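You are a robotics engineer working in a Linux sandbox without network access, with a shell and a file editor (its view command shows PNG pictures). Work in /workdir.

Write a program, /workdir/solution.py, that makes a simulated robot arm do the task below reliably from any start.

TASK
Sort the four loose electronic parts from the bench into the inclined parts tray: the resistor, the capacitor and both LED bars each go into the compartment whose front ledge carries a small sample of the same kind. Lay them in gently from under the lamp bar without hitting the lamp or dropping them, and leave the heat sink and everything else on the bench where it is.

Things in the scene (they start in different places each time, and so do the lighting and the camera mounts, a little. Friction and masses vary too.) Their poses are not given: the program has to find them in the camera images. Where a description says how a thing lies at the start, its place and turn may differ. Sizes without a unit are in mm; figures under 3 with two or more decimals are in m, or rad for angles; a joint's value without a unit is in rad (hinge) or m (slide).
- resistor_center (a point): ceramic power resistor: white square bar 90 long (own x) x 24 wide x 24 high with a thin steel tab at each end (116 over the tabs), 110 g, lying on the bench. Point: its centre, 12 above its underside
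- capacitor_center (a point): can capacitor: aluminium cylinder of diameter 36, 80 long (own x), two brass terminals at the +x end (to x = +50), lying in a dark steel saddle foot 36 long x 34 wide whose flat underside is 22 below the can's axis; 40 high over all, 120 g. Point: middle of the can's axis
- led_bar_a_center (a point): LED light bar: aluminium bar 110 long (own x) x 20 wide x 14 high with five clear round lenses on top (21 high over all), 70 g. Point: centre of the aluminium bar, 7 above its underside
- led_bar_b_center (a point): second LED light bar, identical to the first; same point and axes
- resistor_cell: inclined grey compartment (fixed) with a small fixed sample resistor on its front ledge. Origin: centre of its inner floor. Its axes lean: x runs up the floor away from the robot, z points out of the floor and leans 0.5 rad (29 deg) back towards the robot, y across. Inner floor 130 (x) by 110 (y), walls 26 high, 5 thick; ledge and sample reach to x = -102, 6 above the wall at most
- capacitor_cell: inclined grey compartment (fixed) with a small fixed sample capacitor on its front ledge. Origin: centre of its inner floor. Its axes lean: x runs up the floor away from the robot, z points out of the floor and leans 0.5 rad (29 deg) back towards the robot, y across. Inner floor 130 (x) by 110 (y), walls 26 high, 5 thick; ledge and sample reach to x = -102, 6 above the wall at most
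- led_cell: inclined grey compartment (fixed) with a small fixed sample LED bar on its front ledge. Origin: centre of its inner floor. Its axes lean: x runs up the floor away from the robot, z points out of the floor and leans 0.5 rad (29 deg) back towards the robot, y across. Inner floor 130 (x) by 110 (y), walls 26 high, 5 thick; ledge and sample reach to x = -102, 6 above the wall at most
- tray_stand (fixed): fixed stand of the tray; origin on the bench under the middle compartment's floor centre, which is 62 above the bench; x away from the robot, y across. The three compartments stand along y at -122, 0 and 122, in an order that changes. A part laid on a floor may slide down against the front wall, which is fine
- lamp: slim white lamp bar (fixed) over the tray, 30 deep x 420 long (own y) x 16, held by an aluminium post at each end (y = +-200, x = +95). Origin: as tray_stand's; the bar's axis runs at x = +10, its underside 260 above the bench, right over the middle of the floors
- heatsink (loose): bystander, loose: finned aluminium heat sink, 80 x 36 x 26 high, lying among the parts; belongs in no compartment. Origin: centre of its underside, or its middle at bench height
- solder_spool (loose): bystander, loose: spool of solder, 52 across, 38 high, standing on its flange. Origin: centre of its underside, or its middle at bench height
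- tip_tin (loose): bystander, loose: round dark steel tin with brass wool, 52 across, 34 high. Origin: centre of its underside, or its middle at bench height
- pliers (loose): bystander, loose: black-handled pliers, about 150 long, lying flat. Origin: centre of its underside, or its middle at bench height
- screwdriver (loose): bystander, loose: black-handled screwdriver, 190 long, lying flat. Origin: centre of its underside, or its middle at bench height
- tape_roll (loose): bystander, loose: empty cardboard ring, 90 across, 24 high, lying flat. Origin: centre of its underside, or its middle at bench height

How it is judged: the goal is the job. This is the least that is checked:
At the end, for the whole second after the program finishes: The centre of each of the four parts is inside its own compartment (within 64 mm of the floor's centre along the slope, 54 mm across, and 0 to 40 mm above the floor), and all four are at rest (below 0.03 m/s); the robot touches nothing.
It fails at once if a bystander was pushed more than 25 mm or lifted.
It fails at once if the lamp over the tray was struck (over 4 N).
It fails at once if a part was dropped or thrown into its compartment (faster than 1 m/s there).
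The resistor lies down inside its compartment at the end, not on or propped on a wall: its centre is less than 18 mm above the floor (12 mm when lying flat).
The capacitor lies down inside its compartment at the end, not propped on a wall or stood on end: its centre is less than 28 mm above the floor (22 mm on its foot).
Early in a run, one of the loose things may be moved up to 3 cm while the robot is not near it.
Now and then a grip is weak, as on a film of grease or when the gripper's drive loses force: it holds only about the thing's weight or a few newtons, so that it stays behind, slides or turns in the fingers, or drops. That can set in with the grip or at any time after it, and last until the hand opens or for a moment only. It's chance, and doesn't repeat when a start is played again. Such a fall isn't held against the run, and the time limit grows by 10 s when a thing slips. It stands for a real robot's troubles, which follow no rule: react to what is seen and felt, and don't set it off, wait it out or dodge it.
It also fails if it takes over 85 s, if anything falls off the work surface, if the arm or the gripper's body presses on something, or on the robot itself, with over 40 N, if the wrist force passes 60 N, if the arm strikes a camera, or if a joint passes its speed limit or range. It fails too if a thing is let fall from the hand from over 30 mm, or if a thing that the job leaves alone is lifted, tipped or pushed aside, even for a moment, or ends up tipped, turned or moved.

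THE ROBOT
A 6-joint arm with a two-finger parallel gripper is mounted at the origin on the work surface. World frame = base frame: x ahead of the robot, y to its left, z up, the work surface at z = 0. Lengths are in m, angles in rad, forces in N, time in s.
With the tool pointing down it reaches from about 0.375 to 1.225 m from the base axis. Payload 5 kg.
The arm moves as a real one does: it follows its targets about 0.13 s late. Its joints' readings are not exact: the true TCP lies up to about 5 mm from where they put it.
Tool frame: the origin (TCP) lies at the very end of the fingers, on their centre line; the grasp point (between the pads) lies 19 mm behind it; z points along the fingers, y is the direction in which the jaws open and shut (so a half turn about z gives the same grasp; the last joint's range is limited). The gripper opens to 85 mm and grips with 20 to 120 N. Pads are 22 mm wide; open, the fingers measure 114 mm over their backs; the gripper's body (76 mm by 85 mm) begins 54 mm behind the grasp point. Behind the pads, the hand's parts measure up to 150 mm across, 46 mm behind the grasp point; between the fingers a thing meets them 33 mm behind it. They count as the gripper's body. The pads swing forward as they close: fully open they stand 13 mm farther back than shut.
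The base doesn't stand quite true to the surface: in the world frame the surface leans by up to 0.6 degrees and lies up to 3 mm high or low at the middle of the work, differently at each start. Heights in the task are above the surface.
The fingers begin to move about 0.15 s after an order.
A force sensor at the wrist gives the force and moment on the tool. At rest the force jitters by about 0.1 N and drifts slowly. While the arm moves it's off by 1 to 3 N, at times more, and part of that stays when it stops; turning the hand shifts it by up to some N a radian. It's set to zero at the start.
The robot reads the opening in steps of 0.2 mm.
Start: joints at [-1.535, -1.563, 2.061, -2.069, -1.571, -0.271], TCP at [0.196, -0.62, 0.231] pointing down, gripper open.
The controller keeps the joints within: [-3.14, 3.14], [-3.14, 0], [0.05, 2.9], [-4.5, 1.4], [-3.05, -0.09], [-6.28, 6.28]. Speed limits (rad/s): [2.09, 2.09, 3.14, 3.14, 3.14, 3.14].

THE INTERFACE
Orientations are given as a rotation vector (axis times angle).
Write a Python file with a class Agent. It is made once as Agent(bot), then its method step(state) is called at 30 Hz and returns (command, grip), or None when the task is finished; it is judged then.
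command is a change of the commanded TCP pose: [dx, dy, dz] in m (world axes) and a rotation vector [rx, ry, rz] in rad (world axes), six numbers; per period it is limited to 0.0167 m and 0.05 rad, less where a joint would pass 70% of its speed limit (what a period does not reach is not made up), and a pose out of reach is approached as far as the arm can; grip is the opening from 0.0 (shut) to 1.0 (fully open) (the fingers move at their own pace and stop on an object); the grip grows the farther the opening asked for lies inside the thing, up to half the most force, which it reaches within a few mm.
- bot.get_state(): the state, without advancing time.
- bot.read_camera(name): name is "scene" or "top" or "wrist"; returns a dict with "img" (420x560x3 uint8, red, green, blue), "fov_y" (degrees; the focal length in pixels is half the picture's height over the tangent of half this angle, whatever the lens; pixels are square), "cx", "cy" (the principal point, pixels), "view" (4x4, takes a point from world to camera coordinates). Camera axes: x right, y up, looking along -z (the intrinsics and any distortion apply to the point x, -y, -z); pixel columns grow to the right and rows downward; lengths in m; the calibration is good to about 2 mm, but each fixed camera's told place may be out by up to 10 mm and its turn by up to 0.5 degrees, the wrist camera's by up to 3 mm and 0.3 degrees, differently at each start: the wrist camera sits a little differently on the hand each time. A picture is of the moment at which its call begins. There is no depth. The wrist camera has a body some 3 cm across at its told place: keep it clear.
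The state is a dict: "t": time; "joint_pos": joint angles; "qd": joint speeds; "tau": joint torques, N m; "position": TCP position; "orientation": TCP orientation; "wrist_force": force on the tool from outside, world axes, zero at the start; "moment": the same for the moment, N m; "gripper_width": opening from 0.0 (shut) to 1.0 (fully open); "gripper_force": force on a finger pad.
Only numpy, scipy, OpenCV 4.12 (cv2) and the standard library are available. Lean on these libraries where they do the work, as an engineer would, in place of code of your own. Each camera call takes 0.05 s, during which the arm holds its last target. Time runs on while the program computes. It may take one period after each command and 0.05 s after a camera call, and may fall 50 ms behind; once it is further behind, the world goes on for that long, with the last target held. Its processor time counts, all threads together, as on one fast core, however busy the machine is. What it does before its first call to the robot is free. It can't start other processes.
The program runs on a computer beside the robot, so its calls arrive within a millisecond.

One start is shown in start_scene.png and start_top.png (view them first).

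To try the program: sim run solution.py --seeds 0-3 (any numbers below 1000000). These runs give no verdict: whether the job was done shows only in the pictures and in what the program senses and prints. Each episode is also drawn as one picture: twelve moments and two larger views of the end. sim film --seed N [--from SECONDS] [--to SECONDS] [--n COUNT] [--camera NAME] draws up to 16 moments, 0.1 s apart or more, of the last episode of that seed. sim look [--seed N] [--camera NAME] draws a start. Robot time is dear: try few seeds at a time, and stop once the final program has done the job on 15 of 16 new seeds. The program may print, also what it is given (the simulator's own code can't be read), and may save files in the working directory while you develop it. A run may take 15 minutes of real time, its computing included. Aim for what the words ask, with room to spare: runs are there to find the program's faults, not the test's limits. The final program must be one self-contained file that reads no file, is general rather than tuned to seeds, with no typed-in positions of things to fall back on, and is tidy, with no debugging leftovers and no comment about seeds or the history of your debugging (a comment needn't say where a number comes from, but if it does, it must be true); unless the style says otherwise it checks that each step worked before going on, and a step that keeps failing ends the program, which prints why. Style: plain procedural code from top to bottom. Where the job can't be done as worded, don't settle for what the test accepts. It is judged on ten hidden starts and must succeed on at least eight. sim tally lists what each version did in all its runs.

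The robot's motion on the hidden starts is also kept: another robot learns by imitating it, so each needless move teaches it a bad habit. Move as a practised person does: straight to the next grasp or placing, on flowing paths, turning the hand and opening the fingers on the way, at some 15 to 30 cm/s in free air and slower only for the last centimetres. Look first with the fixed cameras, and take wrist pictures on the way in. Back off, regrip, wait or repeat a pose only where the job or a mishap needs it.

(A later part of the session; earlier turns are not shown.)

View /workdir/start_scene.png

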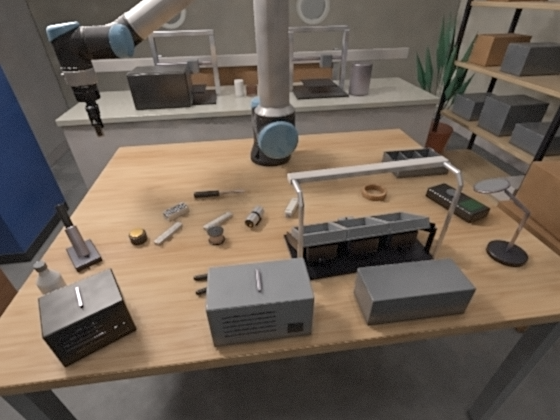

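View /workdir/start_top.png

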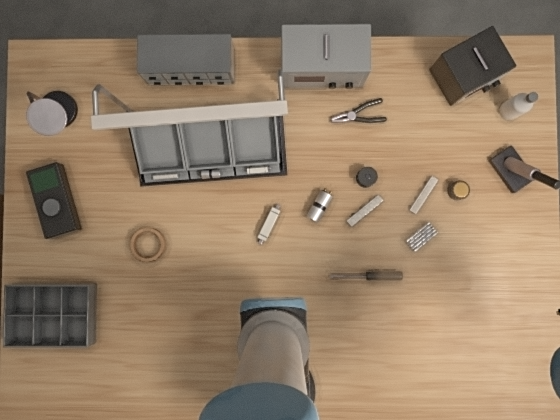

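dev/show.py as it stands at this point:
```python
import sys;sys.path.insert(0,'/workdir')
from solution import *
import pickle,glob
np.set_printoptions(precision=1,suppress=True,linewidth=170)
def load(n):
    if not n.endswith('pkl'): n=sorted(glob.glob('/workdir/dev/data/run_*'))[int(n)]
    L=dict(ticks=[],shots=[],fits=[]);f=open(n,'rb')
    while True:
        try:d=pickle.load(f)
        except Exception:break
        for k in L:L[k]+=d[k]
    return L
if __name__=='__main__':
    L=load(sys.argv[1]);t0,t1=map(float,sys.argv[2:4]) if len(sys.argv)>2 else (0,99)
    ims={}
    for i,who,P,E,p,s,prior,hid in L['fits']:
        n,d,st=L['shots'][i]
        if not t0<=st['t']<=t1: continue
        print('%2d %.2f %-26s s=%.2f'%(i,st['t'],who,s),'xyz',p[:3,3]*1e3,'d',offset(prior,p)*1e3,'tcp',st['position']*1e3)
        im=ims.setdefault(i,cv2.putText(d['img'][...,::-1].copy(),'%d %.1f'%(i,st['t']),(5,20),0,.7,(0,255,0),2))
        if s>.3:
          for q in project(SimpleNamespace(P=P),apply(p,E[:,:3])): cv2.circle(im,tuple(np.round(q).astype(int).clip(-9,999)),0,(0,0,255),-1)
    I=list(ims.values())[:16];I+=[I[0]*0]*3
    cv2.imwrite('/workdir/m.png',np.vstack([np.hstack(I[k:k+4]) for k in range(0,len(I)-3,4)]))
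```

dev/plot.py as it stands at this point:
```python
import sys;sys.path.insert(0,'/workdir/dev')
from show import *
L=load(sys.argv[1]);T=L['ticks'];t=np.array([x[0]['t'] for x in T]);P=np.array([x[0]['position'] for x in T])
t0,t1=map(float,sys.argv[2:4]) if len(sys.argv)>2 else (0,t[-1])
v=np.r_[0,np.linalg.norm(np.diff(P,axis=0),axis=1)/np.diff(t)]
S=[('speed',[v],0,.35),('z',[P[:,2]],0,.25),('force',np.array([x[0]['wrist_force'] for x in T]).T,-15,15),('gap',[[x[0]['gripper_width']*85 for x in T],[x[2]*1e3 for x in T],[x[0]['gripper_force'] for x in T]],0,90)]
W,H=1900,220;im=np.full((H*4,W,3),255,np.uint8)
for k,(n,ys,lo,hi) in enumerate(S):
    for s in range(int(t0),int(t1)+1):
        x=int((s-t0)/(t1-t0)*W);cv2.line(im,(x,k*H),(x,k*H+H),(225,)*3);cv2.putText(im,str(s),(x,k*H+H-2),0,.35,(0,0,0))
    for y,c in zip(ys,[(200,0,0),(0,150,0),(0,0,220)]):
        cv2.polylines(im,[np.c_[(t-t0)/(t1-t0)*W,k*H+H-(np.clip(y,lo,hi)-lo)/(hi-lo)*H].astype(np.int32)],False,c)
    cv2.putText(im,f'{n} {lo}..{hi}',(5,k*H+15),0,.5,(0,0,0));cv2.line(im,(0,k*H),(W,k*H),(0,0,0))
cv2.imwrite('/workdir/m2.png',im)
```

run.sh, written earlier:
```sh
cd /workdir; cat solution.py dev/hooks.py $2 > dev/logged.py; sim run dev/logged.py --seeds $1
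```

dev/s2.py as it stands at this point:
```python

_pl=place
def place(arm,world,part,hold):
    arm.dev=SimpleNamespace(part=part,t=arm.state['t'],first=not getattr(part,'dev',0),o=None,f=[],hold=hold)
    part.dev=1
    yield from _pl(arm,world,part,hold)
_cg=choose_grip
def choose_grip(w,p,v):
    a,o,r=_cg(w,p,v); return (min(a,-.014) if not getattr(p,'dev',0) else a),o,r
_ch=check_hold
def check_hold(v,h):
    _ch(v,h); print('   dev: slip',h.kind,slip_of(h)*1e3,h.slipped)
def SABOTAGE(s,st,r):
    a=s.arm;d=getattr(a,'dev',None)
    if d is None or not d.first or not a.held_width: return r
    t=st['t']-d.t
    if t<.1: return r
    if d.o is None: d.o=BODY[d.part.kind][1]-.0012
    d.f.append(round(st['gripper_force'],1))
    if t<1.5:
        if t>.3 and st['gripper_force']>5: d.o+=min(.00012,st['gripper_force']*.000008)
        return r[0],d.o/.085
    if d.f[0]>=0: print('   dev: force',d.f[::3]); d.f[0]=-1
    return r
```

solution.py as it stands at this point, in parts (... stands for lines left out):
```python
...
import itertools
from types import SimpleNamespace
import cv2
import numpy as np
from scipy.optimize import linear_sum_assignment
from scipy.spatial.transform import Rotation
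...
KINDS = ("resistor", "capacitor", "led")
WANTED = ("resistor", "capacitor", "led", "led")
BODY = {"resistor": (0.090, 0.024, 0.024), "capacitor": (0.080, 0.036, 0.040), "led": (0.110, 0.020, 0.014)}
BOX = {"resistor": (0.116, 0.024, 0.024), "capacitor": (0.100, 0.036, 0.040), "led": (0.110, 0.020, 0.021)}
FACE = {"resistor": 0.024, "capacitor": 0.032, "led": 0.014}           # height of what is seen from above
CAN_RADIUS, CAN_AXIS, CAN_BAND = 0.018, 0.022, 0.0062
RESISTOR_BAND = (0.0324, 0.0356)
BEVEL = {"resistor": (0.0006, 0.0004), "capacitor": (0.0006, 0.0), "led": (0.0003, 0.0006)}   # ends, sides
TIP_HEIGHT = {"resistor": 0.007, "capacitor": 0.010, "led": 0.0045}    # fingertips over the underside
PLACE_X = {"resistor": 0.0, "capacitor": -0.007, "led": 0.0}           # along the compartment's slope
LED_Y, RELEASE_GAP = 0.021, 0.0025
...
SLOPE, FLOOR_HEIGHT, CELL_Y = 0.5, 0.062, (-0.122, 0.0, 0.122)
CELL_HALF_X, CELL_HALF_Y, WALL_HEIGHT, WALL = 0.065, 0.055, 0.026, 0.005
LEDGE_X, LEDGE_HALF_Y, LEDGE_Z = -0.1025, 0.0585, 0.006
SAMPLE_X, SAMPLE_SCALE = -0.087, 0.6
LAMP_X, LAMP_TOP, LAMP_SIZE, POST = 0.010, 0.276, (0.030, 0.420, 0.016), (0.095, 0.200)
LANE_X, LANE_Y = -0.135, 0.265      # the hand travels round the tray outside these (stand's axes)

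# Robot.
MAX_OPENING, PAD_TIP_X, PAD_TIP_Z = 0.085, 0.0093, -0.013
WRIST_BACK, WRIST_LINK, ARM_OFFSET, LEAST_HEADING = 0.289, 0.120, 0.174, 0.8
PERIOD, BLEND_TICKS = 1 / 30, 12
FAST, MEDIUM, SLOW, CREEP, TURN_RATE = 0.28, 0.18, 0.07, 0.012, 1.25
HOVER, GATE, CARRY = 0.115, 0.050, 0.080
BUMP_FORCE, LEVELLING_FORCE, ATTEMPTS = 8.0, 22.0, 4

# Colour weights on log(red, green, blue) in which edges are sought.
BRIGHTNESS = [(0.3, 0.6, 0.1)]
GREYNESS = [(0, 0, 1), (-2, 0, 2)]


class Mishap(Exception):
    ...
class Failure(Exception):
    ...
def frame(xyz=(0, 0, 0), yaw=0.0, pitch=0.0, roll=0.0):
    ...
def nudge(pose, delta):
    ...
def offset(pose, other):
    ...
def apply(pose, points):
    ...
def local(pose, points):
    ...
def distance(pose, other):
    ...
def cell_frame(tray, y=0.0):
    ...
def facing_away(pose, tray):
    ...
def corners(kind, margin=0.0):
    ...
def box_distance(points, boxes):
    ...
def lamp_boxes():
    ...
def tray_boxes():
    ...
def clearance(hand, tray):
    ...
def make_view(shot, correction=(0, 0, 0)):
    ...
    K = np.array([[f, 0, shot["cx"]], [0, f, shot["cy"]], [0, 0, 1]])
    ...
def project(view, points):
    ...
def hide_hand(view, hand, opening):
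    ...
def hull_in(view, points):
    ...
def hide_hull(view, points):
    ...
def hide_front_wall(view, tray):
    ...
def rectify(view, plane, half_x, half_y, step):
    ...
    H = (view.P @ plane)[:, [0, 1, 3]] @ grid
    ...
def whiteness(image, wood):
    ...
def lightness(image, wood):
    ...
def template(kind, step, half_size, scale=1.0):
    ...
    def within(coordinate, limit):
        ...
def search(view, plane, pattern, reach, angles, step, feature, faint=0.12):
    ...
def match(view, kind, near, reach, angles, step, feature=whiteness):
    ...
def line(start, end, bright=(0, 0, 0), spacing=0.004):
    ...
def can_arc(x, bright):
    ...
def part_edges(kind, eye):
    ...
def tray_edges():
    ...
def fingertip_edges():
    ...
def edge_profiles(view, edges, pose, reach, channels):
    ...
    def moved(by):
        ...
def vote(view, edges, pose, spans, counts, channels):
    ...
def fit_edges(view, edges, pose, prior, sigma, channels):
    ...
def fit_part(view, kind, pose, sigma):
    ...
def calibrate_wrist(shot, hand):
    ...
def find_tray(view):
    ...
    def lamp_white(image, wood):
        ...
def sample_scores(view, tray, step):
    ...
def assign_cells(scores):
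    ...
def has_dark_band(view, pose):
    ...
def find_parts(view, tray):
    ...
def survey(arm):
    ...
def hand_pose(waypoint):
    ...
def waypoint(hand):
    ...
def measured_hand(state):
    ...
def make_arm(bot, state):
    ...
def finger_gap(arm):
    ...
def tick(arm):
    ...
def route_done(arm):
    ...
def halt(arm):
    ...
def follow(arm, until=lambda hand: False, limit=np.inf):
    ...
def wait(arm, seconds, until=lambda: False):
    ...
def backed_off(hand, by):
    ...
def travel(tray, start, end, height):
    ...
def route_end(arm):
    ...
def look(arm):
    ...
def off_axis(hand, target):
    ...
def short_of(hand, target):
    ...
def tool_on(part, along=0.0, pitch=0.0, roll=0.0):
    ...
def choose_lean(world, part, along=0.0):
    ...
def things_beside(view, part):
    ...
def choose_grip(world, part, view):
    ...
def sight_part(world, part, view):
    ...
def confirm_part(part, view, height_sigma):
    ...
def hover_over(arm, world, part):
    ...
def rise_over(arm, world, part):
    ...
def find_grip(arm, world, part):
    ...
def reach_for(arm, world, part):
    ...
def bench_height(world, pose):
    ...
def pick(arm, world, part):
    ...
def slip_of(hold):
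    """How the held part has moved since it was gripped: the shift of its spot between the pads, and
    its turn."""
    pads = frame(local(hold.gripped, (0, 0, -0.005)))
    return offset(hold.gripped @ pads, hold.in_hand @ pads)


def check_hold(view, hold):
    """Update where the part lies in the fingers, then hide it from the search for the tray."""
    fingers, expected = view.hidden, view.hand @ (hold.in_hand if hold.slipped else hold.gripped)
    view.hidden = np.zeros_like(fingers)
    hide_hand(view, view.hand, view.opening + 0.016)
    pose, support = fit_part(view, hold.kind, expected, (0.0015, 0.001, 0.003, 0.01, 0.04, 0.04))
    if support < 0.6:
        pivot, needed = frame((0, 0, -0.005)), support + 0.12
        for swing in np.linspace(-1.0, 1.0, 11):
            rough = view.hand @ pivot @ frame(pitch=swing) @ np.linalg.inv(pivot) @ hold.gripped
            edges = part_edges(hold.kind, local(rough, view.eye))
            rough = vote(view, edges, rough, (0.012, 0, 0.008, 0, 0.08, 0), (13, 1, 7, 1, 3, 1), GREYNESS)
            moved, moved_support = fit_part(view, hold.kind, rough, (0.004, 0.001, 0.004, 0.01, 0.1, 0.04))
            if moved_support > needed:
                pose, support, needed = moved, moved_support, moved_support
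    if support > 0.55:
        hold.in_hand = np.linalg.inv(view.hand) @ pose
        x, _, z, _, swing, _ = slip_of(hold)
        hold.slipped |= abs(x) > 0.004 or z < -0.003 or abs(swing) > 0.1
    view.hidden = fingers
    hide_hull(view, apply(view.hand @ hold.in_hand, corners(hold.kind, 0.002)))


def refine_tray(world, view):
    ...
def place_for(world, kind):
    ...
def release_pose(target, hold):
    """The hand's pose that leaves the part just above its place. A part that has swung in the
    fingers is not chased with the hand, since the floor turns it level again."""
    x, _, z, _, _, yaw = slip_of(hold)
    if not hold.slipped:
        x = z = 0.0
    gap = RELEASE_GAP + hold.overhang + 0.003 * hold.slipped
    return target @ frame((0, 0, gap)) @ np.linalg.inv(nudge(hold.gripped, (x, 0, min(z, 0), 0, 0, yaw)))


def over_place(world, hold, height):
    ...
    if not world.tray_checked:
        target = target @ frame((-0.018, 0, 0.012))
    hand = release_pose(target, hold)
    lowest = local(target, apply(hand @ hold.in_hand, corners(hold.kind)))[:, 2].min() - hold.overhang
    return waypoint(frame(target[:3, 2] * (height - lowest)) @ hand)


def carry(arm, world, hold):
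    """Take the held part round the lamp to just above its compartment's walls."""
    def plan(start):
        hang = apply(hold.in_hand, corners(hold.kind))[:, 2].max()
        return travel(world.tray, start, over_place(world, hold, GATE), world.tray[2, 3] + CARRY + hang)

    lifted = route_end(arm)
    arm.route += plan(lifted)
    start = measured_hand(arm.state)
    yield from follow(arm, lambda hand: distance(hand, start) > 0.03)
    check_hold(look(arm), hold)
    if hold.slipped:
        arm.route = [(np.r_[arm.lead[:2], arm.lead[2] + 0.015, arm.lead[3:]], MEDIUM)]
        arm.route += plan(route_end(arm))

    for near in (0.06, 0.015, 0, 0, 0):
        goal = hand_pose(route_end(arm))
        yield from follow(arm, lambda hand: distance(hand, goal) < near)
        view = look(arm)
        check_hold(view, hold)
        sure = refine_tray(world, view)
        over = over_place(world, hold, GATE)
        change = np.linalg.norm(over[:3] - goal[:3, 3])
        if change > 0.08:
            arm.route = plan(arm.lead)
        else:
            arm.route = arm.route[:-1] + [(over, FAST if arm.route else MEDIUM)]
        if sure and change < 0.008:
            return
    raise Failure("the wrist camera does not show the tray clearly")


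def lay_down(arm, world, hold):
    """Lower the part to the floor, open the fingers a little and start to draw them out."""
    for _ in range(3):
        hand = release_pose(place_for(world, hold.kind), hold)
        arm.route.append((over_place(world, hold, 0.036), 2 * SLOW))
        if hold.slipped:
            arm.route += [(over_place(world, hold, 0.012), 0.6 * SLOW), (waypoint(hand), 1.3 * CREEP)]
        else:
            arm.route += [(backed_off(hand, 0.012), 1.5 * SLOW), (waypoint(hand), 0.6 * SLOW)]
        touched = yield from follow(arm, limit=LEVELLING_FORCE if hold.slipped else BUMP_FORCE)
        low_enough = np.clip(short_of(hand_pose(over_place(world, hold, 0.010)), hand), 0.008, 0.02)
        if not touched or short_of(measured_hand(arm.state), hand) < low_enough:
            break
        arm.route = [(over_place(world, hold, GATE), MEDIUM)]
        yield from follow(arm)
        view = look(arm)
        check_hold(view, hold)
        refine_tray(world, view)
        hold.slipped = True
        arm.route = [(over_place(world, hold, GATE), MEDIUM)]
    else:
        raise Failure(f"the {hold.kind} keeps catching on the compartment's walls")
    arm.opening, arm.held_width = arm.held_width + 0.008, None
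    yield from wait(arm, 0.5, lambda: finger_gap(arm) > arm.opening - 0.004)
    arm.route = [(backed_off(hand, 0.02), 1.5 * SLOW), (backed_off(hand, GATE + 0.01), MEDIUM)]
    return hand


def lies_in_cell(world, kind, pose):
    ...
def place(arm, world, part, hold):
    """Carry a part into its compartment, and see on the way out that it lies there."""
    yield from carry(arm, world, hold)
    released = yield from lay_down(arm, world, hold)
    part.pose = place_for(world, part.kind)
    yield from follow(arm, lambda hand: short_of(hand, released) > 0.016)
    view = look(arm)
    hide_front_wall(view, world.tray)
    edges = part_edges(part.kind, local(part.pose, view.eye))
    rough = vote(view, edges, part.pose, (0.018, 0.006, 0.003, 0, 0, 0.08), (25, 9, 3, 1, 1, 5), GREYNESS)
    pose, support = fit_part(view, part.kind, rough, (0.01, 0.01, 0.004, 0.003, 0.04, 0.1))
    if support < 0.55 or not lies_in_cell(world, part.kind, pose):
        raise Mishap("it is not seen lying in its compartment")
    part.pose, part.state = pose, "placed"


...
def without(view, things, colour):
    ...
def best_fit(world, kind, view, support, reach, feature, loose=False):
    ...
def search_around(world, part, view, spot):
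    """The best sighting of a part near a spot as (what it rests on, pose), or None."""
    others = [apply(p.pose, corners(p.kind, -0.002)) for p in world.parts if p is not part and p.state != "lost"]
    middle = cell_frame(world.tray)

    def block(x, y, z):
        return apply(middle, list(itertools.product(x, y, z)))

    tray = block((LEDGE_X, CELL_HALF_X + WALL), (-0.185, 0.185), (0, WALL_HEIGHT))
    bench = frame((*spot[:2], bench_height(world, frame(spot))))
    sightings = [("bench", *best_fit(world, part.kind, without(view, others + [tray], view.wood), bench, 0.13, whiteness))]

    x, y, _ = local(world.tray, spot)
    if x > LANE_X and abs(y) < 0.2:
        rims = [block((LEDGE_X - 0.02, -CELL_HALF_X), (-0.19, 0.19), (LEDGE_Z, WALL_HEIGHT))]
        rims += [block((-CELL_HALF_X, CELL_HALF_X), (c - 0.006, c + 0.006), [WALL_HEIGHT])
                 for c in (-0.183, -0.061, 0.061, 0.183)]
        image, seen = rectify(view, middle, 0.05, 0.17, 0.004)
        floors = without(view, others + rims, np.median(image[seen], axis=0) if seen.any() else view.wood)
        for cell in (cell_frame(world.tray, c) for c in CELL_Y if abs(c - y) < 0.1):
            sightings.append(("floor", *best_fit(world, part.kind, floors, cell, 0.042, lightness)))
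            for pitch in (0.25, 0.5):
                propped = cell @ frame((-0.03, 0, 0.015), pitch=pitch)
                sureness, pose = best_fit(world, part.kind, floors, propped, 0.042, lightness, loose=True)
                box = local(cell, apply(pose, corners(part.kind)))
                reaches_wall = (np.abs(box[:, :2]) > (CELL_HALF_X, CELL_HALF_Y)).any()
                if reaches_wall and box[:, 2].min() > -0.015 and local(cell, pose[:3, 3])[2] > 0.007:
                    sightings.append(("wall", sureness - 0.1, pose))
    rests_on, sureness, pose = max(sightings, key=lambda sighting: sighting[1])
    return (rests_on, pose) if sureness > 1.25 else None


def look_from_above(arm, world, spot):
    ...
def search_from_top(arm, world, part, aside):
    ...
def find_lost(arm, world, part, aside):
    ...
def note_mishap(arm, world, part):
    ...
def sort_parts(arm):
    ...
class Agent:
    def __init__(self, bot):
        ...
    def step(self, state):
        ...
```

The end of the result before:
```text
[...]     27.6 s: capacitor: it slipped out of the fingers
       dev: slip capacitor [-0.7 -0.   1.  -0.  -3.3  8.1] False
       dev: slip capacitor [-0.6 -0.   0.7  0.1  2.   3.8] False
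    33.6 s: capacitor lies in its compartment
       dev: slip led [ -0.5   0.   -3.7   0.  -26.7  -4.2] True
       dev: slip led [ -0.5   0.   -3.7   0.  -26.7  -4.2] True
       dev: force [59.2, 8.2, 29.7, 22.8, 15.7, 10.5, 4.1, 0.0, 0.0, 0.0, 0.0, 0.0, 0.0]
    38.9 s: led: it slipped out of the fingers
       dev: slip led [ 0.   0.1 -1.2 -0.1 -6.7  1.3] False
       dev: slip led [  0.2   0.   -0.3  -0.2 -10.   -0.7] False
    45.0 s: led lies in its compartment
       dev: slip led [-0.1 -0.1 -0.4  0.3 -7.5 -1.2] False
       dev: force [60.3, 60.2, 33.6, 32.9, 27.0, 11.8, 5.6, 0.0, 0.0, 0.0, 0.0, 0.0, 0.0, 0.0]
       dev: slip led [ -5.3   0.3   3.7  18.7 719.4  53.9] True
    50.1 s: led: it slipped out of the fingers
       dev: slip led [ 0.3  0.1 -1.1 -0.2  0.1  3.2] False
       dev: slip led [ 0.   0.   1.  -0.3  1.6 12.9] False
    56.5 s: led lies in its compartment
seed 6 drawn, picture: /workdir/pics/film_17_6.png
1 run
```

```bash
cd /workdir; python3 dev/show.py -1 6 24; python3 dev/plot.py -1 5 25
```

View /workdir/m.png

```text
 5 7.12 refine_tray                s=1.00 xyz [598.9 210.7  63.8] d [ 6.4 -2.2 -1.5  0.7  1.3 -5.3] tcp [510.9 -50.5 149.8]
 5 7.12 best_fit:resistor          s=0.69 xyz [557.1  13.1   1.9] d [  0.3  -0.8  -0.4   0.    0.  -45.5] tcp [510.9 -50.5 149.8]
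 7 12.12 confirm_part:resistor      s=0.97 xyz [ 546.7 -268.8    2. ] d [ 0.8 -0.2 -0.2  0.   0.3 -2. ] tcp [ 540.9 -283.3  121.8]
 8 12.80 confirm_part:resistor      s=0.98 xyz [ 546.8 -268.6    2.3] d [-0.1  0.2  0.2  0.   0.3  0.5] tcp [ 551.6 -275.2  119.3]
 9 15.82 confirm_part:resistor      s=0.99 xyz [ 546.8 -267.8    2. ] d [ 0.6 -0.5 -0.2  0.   0.4  3.4] tcp [ 544.7 -265.5   97. ]
10 16.53 confirm_part:resistor      s=1.00 xyz [ 546.9 -267.8    1.7] d [ 0.  -0.1 -0.3  0.   0.3  1.4] tcp [ 542.7 -261.8  119.6]
11 17.32 confirm_part:resistor      s=0.99 xyz [ 546.5 -268.2    1.9] d [-0.2  0.5  0.2  0.   0.5  2.9] tcp [ 567.1 -297.2   68. ]
12 19.03 check_hold:resistor        s=0.67 xyz [ 546.3 -266.6   33.3] d [ 0.   0.  -3.3 -0.1 -2.9 -0.6] tcp [ 570.6 -302.1   43.7]
13 21.05 check_hold:resistor        s=0.65 xyz [538.2 173.7  94.8] d [ 0.3 -0.1 -1.3  0.2  7.5  3.3] tcp [496.5 157.5  94.5]
13 21.05 refine_tray                s=0.93 xyz [600.1 212.1  64.7] d [ 1.7  1.2  0.1 -4.4  0.4 -0.9] tcp [496.5 157.5  94.5]
14 23.13 place:resistor             s=0.95 xyz [591.4 210.6  63.6] d [ 0.7 -0.1  0.3  0.  -2.2 -3. ] tcp [547.  203.5  72.9]
```

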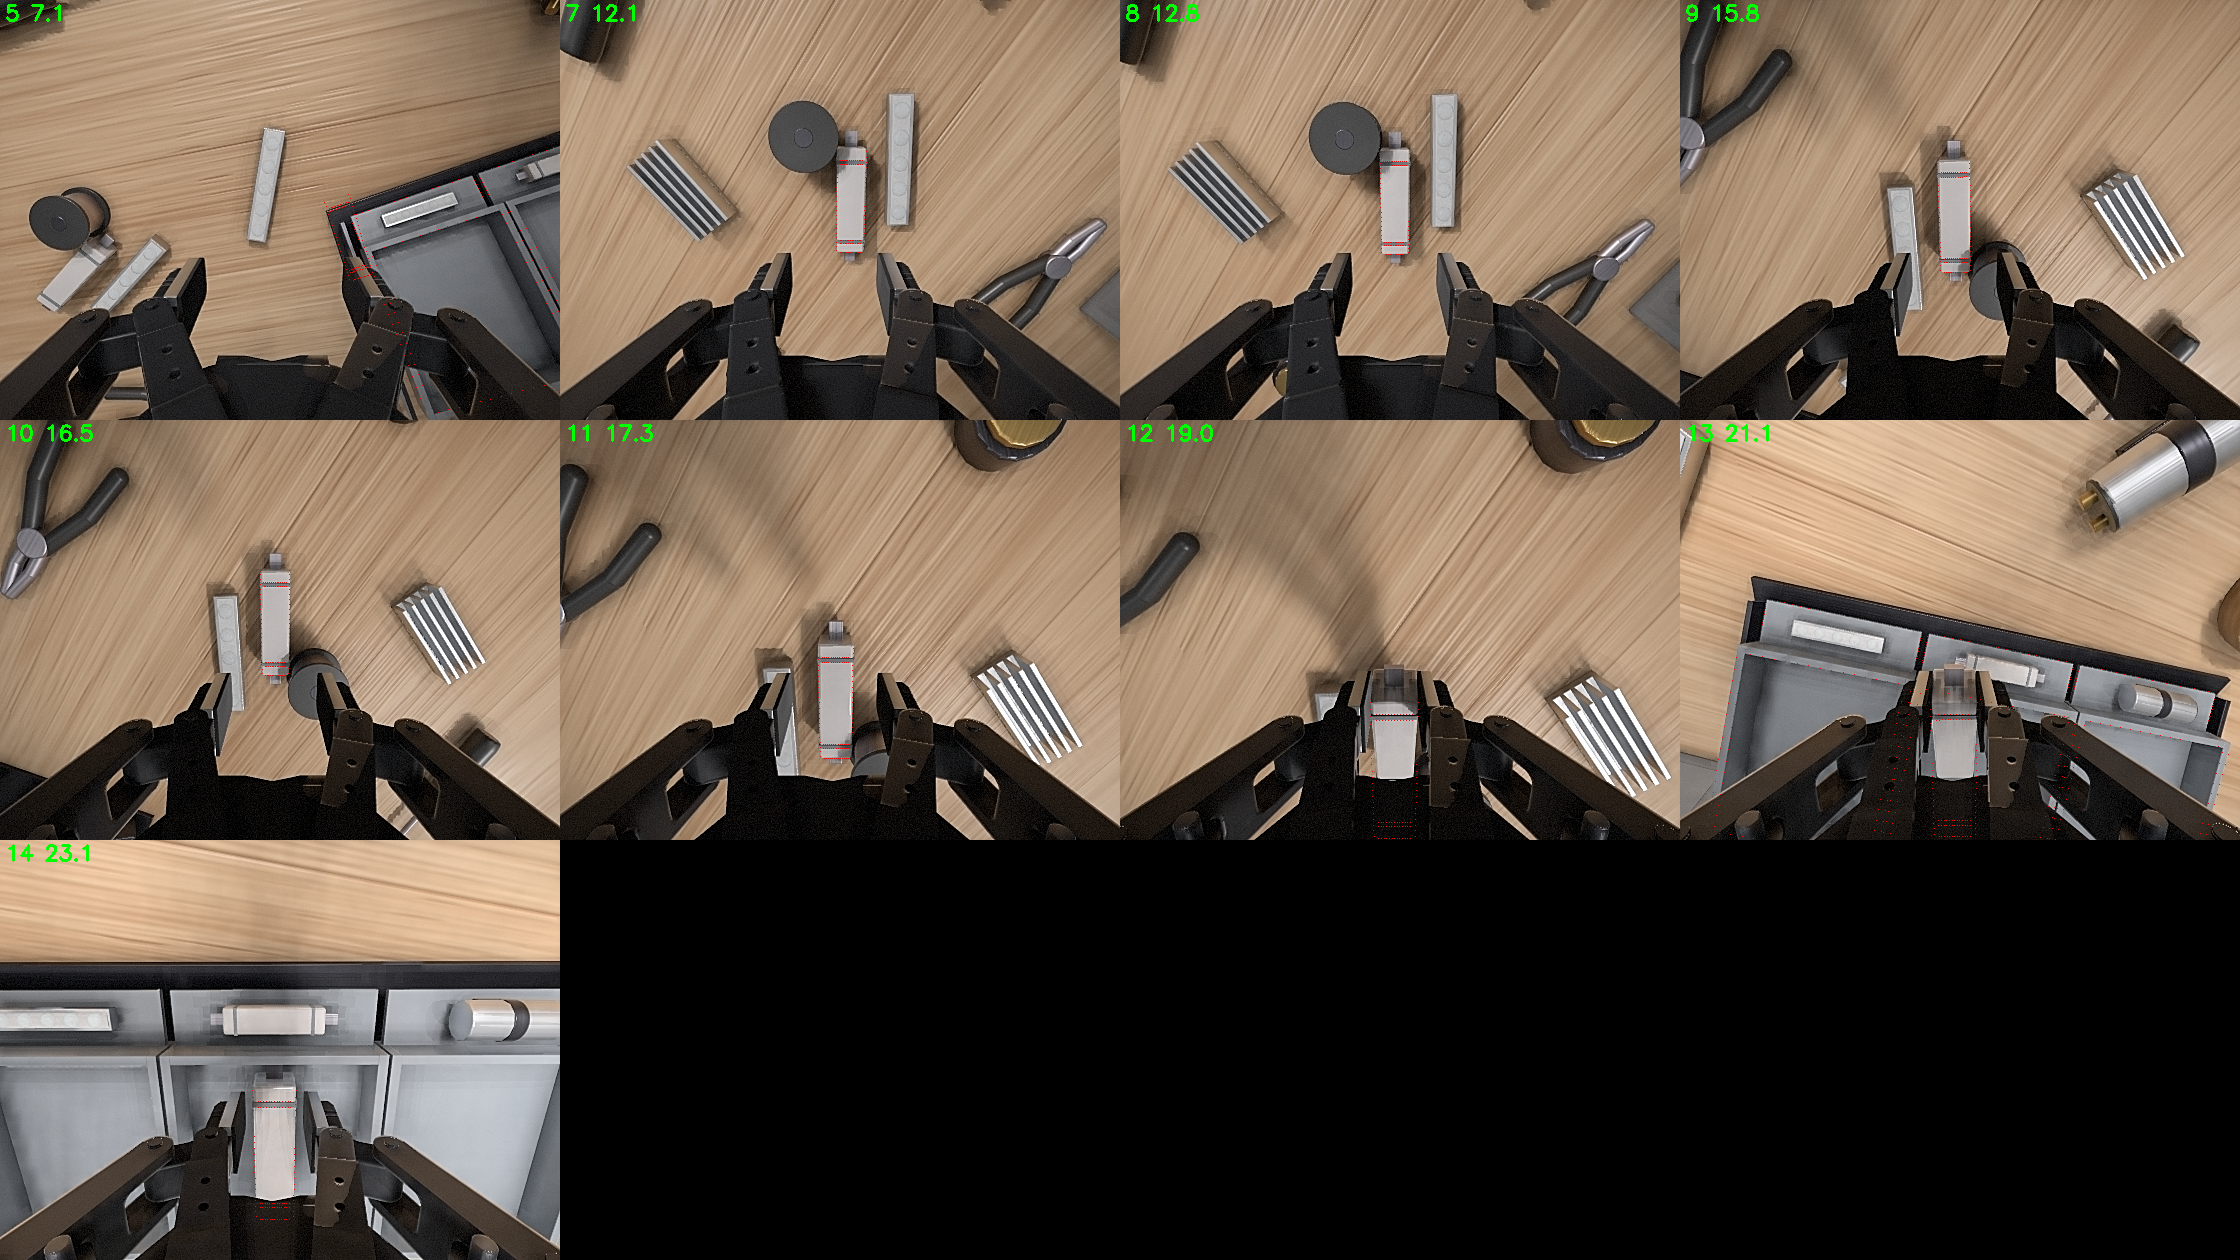

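```bash
cd /workdir; python3 - <<'E'
s=open('solution.py').read()
def rep(a,b):
    global s
    assert s.count(a)==1,a
    s=s.replace(a,b)
rep('bench, 0.13, whiteness','bench, 0.22, whiteness')
rep('abs(x) > 0.004 or z < -0.003 or','abs(x) > 0.004 or z < -0.005 or')
rep('''    if not hold.slipped:
        x = z = 0.0
    gap = RELEASE_GAP + hold.overhang + 0.003 * hold.slipped
    return target @ frame((0, 0, gap)) @ np.linalg.inv(nudge(hold.gripped, (x, 0, min(z, 0), 0, 0, yaw)))''','''    sag = max(0.0, -z if hold.slipped else -z - 0.0015)
    held = nudge(hold.gripped, (x * hold.slipped, 0, -sag, 0, 0, yaw))
    return target @ frame((0, 0, RELEASE_GAP + hold.overhang)) @ np.linalg.inv(held)''')
open('solution.py','w').write(s)
t=open('dev/s2.py').read()
t=t.replace("min(a,-.014)","min(a,-.02)").replace("d.o=BODY[d.part.kind][1]-.0012","d.o=BODY[d.part.kind][1]-.0004").replace("if t>.3 and st['gripper_force']>5: d.o+=min(.00012,st['gripper_force']*.000008)","if t>.3: d.o+=np.clip((st['gripper_force']-2.5)*.0000028,-.0001,.0001)").replace("t<1.5","t<1.7")
open('dev/s2.py','w').write(t)
E
bash dev/run.sh 7 dev/s2.py
```

```text
seed 7: stopped at 7.10 s: the force at the wrist passed 60 N (7.1 s, 0.16 s of it while the program computed)
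  peaks (forces smoothed over 0.04 s; joint_speed as a share of its limit): {'wrist_N': 60.32, 'joint_speed': 0.49}
  printed:
    /workdir/dev/data/run_1799222381272.pkl
       dev: slip resistor [-0.   0.2 -1.5 -0.1  4.5  9.3] False
       dev: force [59.0, 59.0, 12.0, 10.8, 8.4, 6.8, 5.4, 4.3, 3.4, 1.4, 1.1, 1.1, 1.3, 1.5, 1.7, 1.9]
seed 7 drawn, picture: /workdir/pics/film_18_7.png
1 run
```

```bash
cd /workdir; python3 - <<'E'
import sys;sys.path.insert(0,'dev')
from show import *
L=load('-1')
for st,sent,o in L['ticks'][-30:]: print('%.2f'%st['t'],st['position']*1e3,'%.1f %.1f %.1f'%(o*1e3,st['gripper_width']*85,st['gripper_force']),st['wrist_force'],st['moment']*100)
E
sim film --seed 7 --from 5.9 --to 7.1 --n 12 --camera wrist
```

View /workdir/pics/part_0_7.png

```text
6.11 [485.2 -42.7  78.9] 14.0 23.9 2.1 [-0.3 -1.1 -1.6] [-2.6 19.3  0. ]
6.14 [485.6 -33.4  79.3] 14.0 23.9 2.2 [-1.5 -0.9 -0.8] [-8.3 22.3 -0.1]
6.17 [486.  -24.1  79.7] 14.0 23.9 2.2 [ 0.2 -0.3 -1. ] [-14.6   3.2  -1. ]
6.21 [486.4 -14.8  80.1] 14.0 22.8 41.4 [-0.3 -0.  -1.3] [-5.1 17.8  0.6]
6.24 [486.7  -5.4  80.4] 14.0 22.3 60.7 [-0.9  0.7 -0.7] [-5.3 17.5  0.1]
6.28 [487.1   3.9  80.8] 14.0 22.3 60.8 [-0.8  0.2 -0.2] [-2.6 22.5  0.1]
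6.31 [487.4  13.2  81.2] 14.0 22.3 60.8 [-0.5 -0.7 -1. ] [-2.1 22.3  0.1]
6.34 [487.8  22.5  81.6] 14.0 22.3 60.8 [-0.7  0.3 -0.7] [-3.3 23.6  0.1]
6.38 [488.2  31.8  81.9] 14.0 22.3 60.8 [-0.1 -0.3 -1.3] [-2.9 24.2  0.9]
6.41 [488.6  41.1  82.3] 14.0 22.3 60.9 [ 0.2 -0.9 -1.5] [-3.5 24.3  0.6]
6.44 [488.9  50.4  82.7] 14.0 22.3 60.9 [ 0.4  0.4 -1. ] [-3.1 25.3  0.4]
6.47 [489.3  59.7  83.1] 14.0 22.3 60.9 [-0.5  0.4 -0.6] [-2.6 25.1  0.9]
6.51 [489.7  69.   83.5] 14.0 22.3 60.9 [-1.  -0.4 -1.4] [-4.1 25.6  0.3]
6.54 [490.   78.3  83.8] 14.0 22.3 60.9 [-0.3  0.1 -1.7] [-3.2 26.7  0.2]
6.58 [490.4  87.6  84.2] 14.0 22.3 60.9 [-0.3 -0.6 -1.1] [-3.3 27.2  0.5]
6.61 [490.8  96.9  84.6] 14.0 22.3 60.9 [ 0.7 -1.  -0.4] [-3.  28.   0.6]
6.64 [491.2 106.2  85. ] 14.0 22.3 60.9 [ 1.2 -0.6 -0. ] [-3.6 28.   0.5]
6.67 [491.5 115.6  85.4] 14.0 22.3 60.9 [-0.3 -0.9 -1. ] [-3.  29.4  0.6]
6.71 [491.9 124.9  85.7] 14.0 22.3 60.9 [-0.5 -0.6 -1.7] [-3.3 29.6  0. ]
6.74 [492.3 134.2  86.1] 14.0 22.3 60.9 [-1.5 -1.5 -0.9] [-3.5 30.5  0.1]
6.78 [492.7 143.5  86.5] 14.0 22.3 60.9 [-0.3 -1.6 -0.9] [-2.2 31.6  0.3]
6.81 [493.2 152.7  86.9] 14.0 22.3 60.9 [-0.5 -0.9 -0.8] [-1.8 33.3  1.2]
6.84 [493.8 161.9  87.4] 14.0 22.3 60.9 [-0.3 -1.  -1.6] [ 0.  35.3  0.9]
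6.88 [494.8 170.9  87.9] 14.0 22.3 60.9 [-0.2 -0.8 -1.5] [ 1.  37.3  0.3]
6.91 [496.2 179.7  88.5] 14.0 22.3 60.9 [-0.3 -0.  -1.3] [ 2.5 41.5  1.1]
6.94 [498.1 188.3  89.2] 14.0 22.3 60.9 [-1.1 -0.6 -0.9] [ 2.7 44.9  1.8]
6.97 [500.6 196.6  89.9] 14.0 22.3 60.9 [-1.2 -0.3  0.4] [ 3.4 48.   2.2]
7.01 [503.8 204.6  90.8] 14.0 22.3 60.9 [-0.6  0.3 -1.1] [ 3.7 53.2  2.3]
7.04 [507.6 212.3  91.8] 14.0 22.3 60.9 [-1.5  0.8 -0.2] [ 3.  57.   2.6]
7.08 [512.1 219.5  93. ] 14.0 22.3 69.7 [-47.  -14.1  59.7] [-428.   975.  -110.1]
picture: /workdir/pics/part_1_7.png
```

```text
The path /workdir/pics/part_0_7.png does not exist. Please provide a valid path.
```

View /workdir/pics/part_1_7.png

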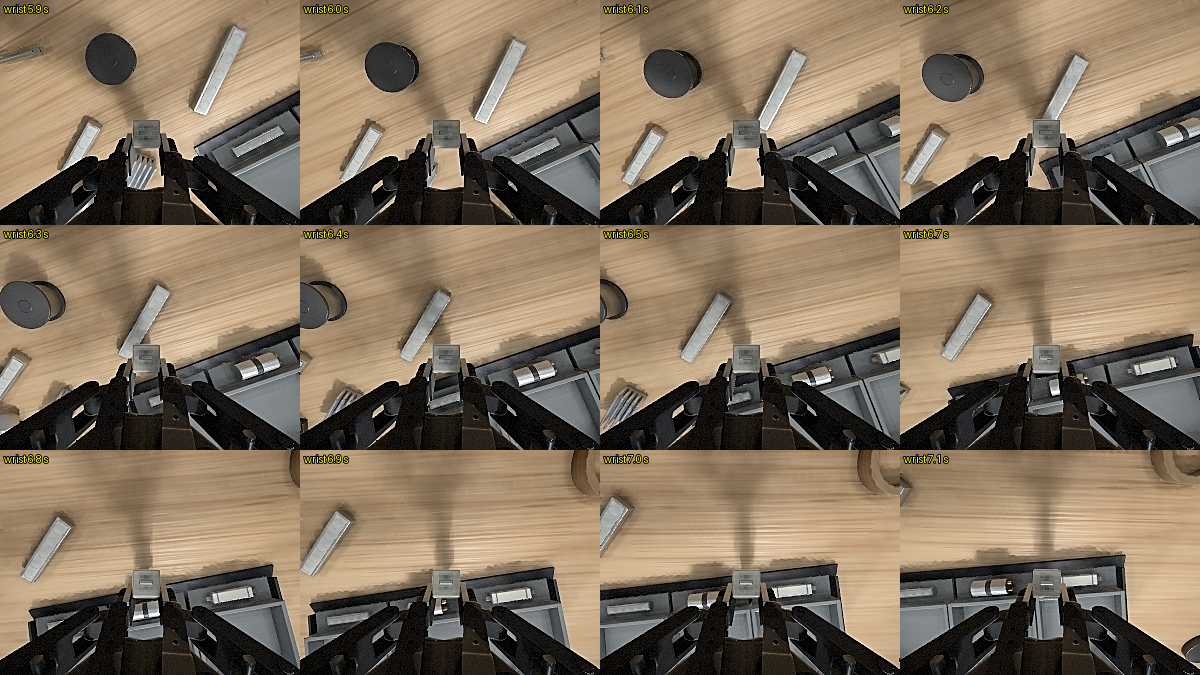

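```bash
cd /workdir; python3 - <<'E'
s=open('solution.py').read()
def rep(a,b):
    global s
    assert s.count(a)==1,a
    s=s.replace(a,b)
a=s.index('def carry(');b=s.index('def lay_down')
s=s[:a]+'''def hang_of(hold):
    """How far the held part reaches beyond the fingertips."""
    return apply(hold.in_hand, corners(hold.kind))[:, 2].max()


def carry(arm, world, hold):
    """Take the held part round the lamp to just above its compartment's walls, watching it in the
    fingers on the way. Returns False if it swings too far to be laid in."""
    def plan(start):
        return travel(world.tray, start, over_place(world, hold, GATE), world.tray[2, 3] + CARRY + hang_of(hold))

    def time_to_look(hand):
        gone, to_go = distance(hand, last), distance(hand, goal)
        felt = abs(finger_gap(arm) - gap) > 0.0003 or abs(arm.state["gripper_force"] - force) > 4
        return to_go < near or (gone > spacing and to_go > 0.13) or (gone > 0.03 and felt)

    arm.route += plan(route_end(arm))
    spacing, limit, near, tray_looks = 0.03, np.inf, 0.06, 0
    while tray_looks < 6:
        last, goal = measured_hand(arm.state), hand_pose(route_end(arm))
        gap, force, hang = finger_gap(arm), arm.state["gripper_force"], hang_of(hold)
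        touched = yield from follow(arm, time_to_look, limit)
        spacing, limit = 0.16, 1.5 * BUMP_FORCE
        view = look(arm)
        check_hold(view, hold)
        if touched or abs(slip_of(hold)[4]) > MOST_SWING:
            return False
        if hang_of(hold) > hang + 0.008:
            arm.route = [(arm.lead + np.array([0, 0, hang_of(hold) - hang, 0, 0, 0]), FAST)]
            arm.route += plan(route_end(arm))
        elif distance(view.hand, goal) < near + 0.005:
            sure = refine_tray(world, view)
            over = over_place(world, hold, GATE)
            change = np.linalg.norm(over[:3] - goal[:3, 3])
            if change > 0.08:
                arm.route = plan(arm.lead)
            else:
                arm.route = arm.route[:-1] + [(over, FAST if arm.route else MEDIUM)]
            if sure and change < 0.008:
                return True
            near, tray_looks = near / 4, tray_looks + 1
    raise Failure("the wrist camera does not show the tray clearly")


def let_go(arm, hand):
    """Open the fingers a little and start to draw them back from the hand's pose."""
    arm.opening, arm.held_width = arm.held_width + 0.008, None
    yield from wait(arm, 0.5, lambda: finger_gap(arm) > arm.opening - 0.004)
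    arm.route = [(backed_off(hand, 0.02), 1.5 * SLOW), (backed_off(hand, GATE + 0.01), MEDIUM)]


def put_back(arm, world, part, hold):
    """Lay a dangling part back where it came from. The hand comes down on an arc around the part's
    low end, so that the bench turns it level."""
    if part.rests_on != "bench":
        raise Failure(f"the {part.kind} has swung in the fingers, and has no place to be put back on")
    side = np.sign(slip_of(hold)[4])
    pads = local(hold.gripped, PAD_CONTACT)
    radius = BOX[part.kind][0] / 2 - side * pads[0]
    grasp = frame((0, 0, RELEASE_GAP + hold.overhang)) @ part.pose @ np.linalg.inv(hold.gripped)
    arc = [frame(part.pose[:3, :3] @ (1.1 * side * radius * (1 - np.cos(a)), 0, radius * np.sin(a))) @ grasp
           for a in np.linspace(1.4, 0, 8)]
    above = frame((0, 0, GATE)) @ arc[0]
    if min(clearance(hand, world.tray) for hand in (above, *arc)) < 0.005:
        raise Failure(f"the {part.kind} has swung in the fingers, and the lamp is in the way of putting it back")
    halt(arm)
    raised = np.r_[arm.lead[:2], max(arm.lead[2], above[2, 3]), arm.lead[3:]]
    arm.route = [(raised, MEDIUM), *travel(world.tray, raised, waypoint(above), above[2, 3])]
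    arm.route.append((waypoint(frame((0, 0, 0.012)) @ arc[0]), 2 * SLOW))
    yield from follow(arm, lambda hand: not arm.route)
    arm.route = [(waypoint(hand), 0.5 * SLOW) for hand in arc]
    yield from follow(arm, limit=LEVELLING_FORCE)
    yield from let_go(arm, hand_pose(arm.lead))
    part.state = "lost"


'''+s[b:]
rep('''    arm.opening, arm.held_width = arm.held_width + 0.008, None
    yield from wait(arm, 0.5, lambda: finger_gap(arm) > arm.opening - 0.004)
    arm.route = [(backed_off(hand, 0.02), 1.5 * SLOW), (backed_off(hand, GATE + 0.01), MEDIUM)]
    return hand''','''    yield from let_go(arm, hand)
    return hand''')
rep('''    yield from carry(arm, world, hold)
    released = yield from lay_down(arm, world, hold)
    part.pose = place_for(world, part.kind)
''','''    if not (yield from carry(arm, world, hold)):
        yield from put_back(arm, world, part, hold)
        raise Mishap("it swung in the fingers and was put back")
    released = yield from lay_down(arm, world, hold)
    part.pose, part.state = place_for(world, part.kind), "lost"
''')
a=s.index('    if support < 0.6:\n        pivot');b=s.index('    view.hidden = fingers')
s=s[:a]+'''    if support < 0.55:
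        needed = max(0.6, support + 0.15)
        for swing in np.linspace(-1.0, 1.0, 11):
            rough = view.hand @ swung(hold, swing)
            edges = part_edges(hold.kind, local(rough, view.eye))
            rough = vote(view, edges, rough, (0.012, 0, 0.008, 0, 0.08, 0), (13, 1, 7, 1, 3, 1), GREYNESS)
            moved, moved_support = fit_part(view, hold.kind, rough, (0.004, 0.001, 0.004, 0.01, 0.1, 0.04))
            if moved_support > needed:
                pose, support, needed = moved, moved_support, moved_support
    if support > 0.55:
        hold.in_hand = np.linalg.inv(view.hand) @ pose
    elif support < 0.35:
        hold.in_hand = swung(hold, 1.2)     # its top is hidden when its far end hangs steeply down
    x, _, z, _, swing, _ = slip_of(hold)
    hold.slipped |= abs(x) > 0.004 or z < -0.005 or abs(swing) > 0.1
'''+s[b:]
rep('''def check_hold(''','''def swung(hold, angle):
    """The part's pose in the hand if it has swung between the pads, its far end down."""
    pads = frame(local(hold.gripped, PAD_CONTACT))
    return hold.gripped @ pads @ frame(pitch=angle) @ np.linalg.inv(pads)


def check_hold(''')
rep('local(hold.gripped, (0, 0, -0.005))','local(hold.gripped, PAD_CONTACT)')
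rep('MAX_OPENING, PAD_TIP_X, PAD_TIP_Z = 0.085, 0.0093, -0.013','MAX_OPENING, PAD_TIP_X, PAD_TIP_Z, PAD_CONTACT = 0.085, 0.0093, -0.013, (0, 0, -0.006)')
rep('BUMP_FORCE, LEVELLING_FORCE, ATTEMPTS = 8.0, 22.0, 4','BUMP_FORCE, LEVELLING_FORCE, MOST_SWING, ATTEMPTS = 8.0, 22.0, 0.45, 4')
open('solution.py','w').write(s)
E
bash dev/run.sh 7 dev/s2.py
```

```text
seed 7: ran (39.81 s, 0.39 s of it while the program computed)
  peaks (forces smoothed over 0.04 s; joint_speed as a share of its limit): {'wrist_N': 26.6, 'joint_speed': 0.49}
  printed:
    /workdir/dev/data/run_1799222467519.pkl
       dev: slip resistor [-0.2  0.1 -1.1  0.1  3.4 14. ] False
       dev: slip resistor [ 0.2  0.2 -1.8  0.1  5.6 13.1] False
       dev: slip resistor [ 0.8  0.6 -2.9 -1.2 12.9  1.6] False
       dev: force [59.0, 59.0, 12.0, 10.8, 8.4, 6.8, 4.8, 4.2, 3.5, 1.4, 1.2, 1.2, 1.3, 1.5, 1.8]
       dev: slip resistor [ -13.    -0.     5.    -5.2 1060.     3.2] True
    10.4 s: resistor: it swung in the fingers and was put back
       dev: slip resistor [-0.2  0.2 -0.3  0.3 -2.7 10.7] False
       dev: slip resistor [-0.   0.1 -0.7  0.7 -6.2 12. ] False
       dev: slip resistor [  0.4   0.5  -1.4  -1.  -17.7   0.2] False
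       dev: slip resistor [-0.1  0.2 -0.5  0.5 -9.7  7. ] False
       dev: slip resistor [-0.7  0.1  0.1 -0.3  4.9  4.1] False
       dev: slip resistor [-0.6  0.  -0.1 -0.3  3.8  5.9] False
    18.4 s: resistor lies in its compartment
       dev: slip led [ 0.1  0.3  1.2 -0.7  3.3  3.8] False
       dev: slip led [ 0.2  0.3  1.7 -0.4 -9.7 -1.2] False
       dev: slip led [ 0.1  0.2  1.5 -0.5  3.9  5.1] False
       dev: force [59.2, 59.1, 10.1, 8.7, 7.8, 5.7, 5.0, 4.2, 3.4, 3.2, 3.0, 2.8, 2.7, 2.7, 2.6]
    24.4 s: led lies in its compartment
       dev: slip led [ -0.3   0.4   1.2  -0.8 -11.2   3. ] False
       dev: slip led [ 0.   0.3  1.  -0.6 -5.5  2.6] False
       dev: slip led [ 0.1  0.2  0.8 -0.4  3.4  2.7] False
       dev: force [59.7, 59.6, 10.3, 8.7, 7.8, 5.9, 5.2, 4.5, 3.9, 3.3, 3.2, 3.0, 2.9, 2.8, 2.7]
    30.7 s: led lies in its compartment
       dev: slip capacitor [-0.7  0.   1.  -0.   6.   0.3] False
       dev: slip capacitor [-0.7  0.   1.  -0.1  4.3  1.2] False
       dev: force [59.6, 59.7, 5.8, 4.5, 4.2, 3.6, 3.5, 3.2, 3.0, 2.9, 2.8, 2.7, 2.6, 2.6, 2.6, 2.6]
       dev: slip capacitor [-0.5  0.   0.5 -0.2  1.1  2.8] False
       dev: slip capacitor [-0.5 -0.   0.4 -0.1  3.5  3.3] False
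       dev: slip capacitor [-0.3 -0.1  0.2  0.   1.1  3.1] False
    37.7 s: capacitor: it is not seen lying in its compartment
    38.4 s: capacitor lies in its compartment
seed 7 drawn, picture: /workdir/pics/film_19_7.png
1 run
```

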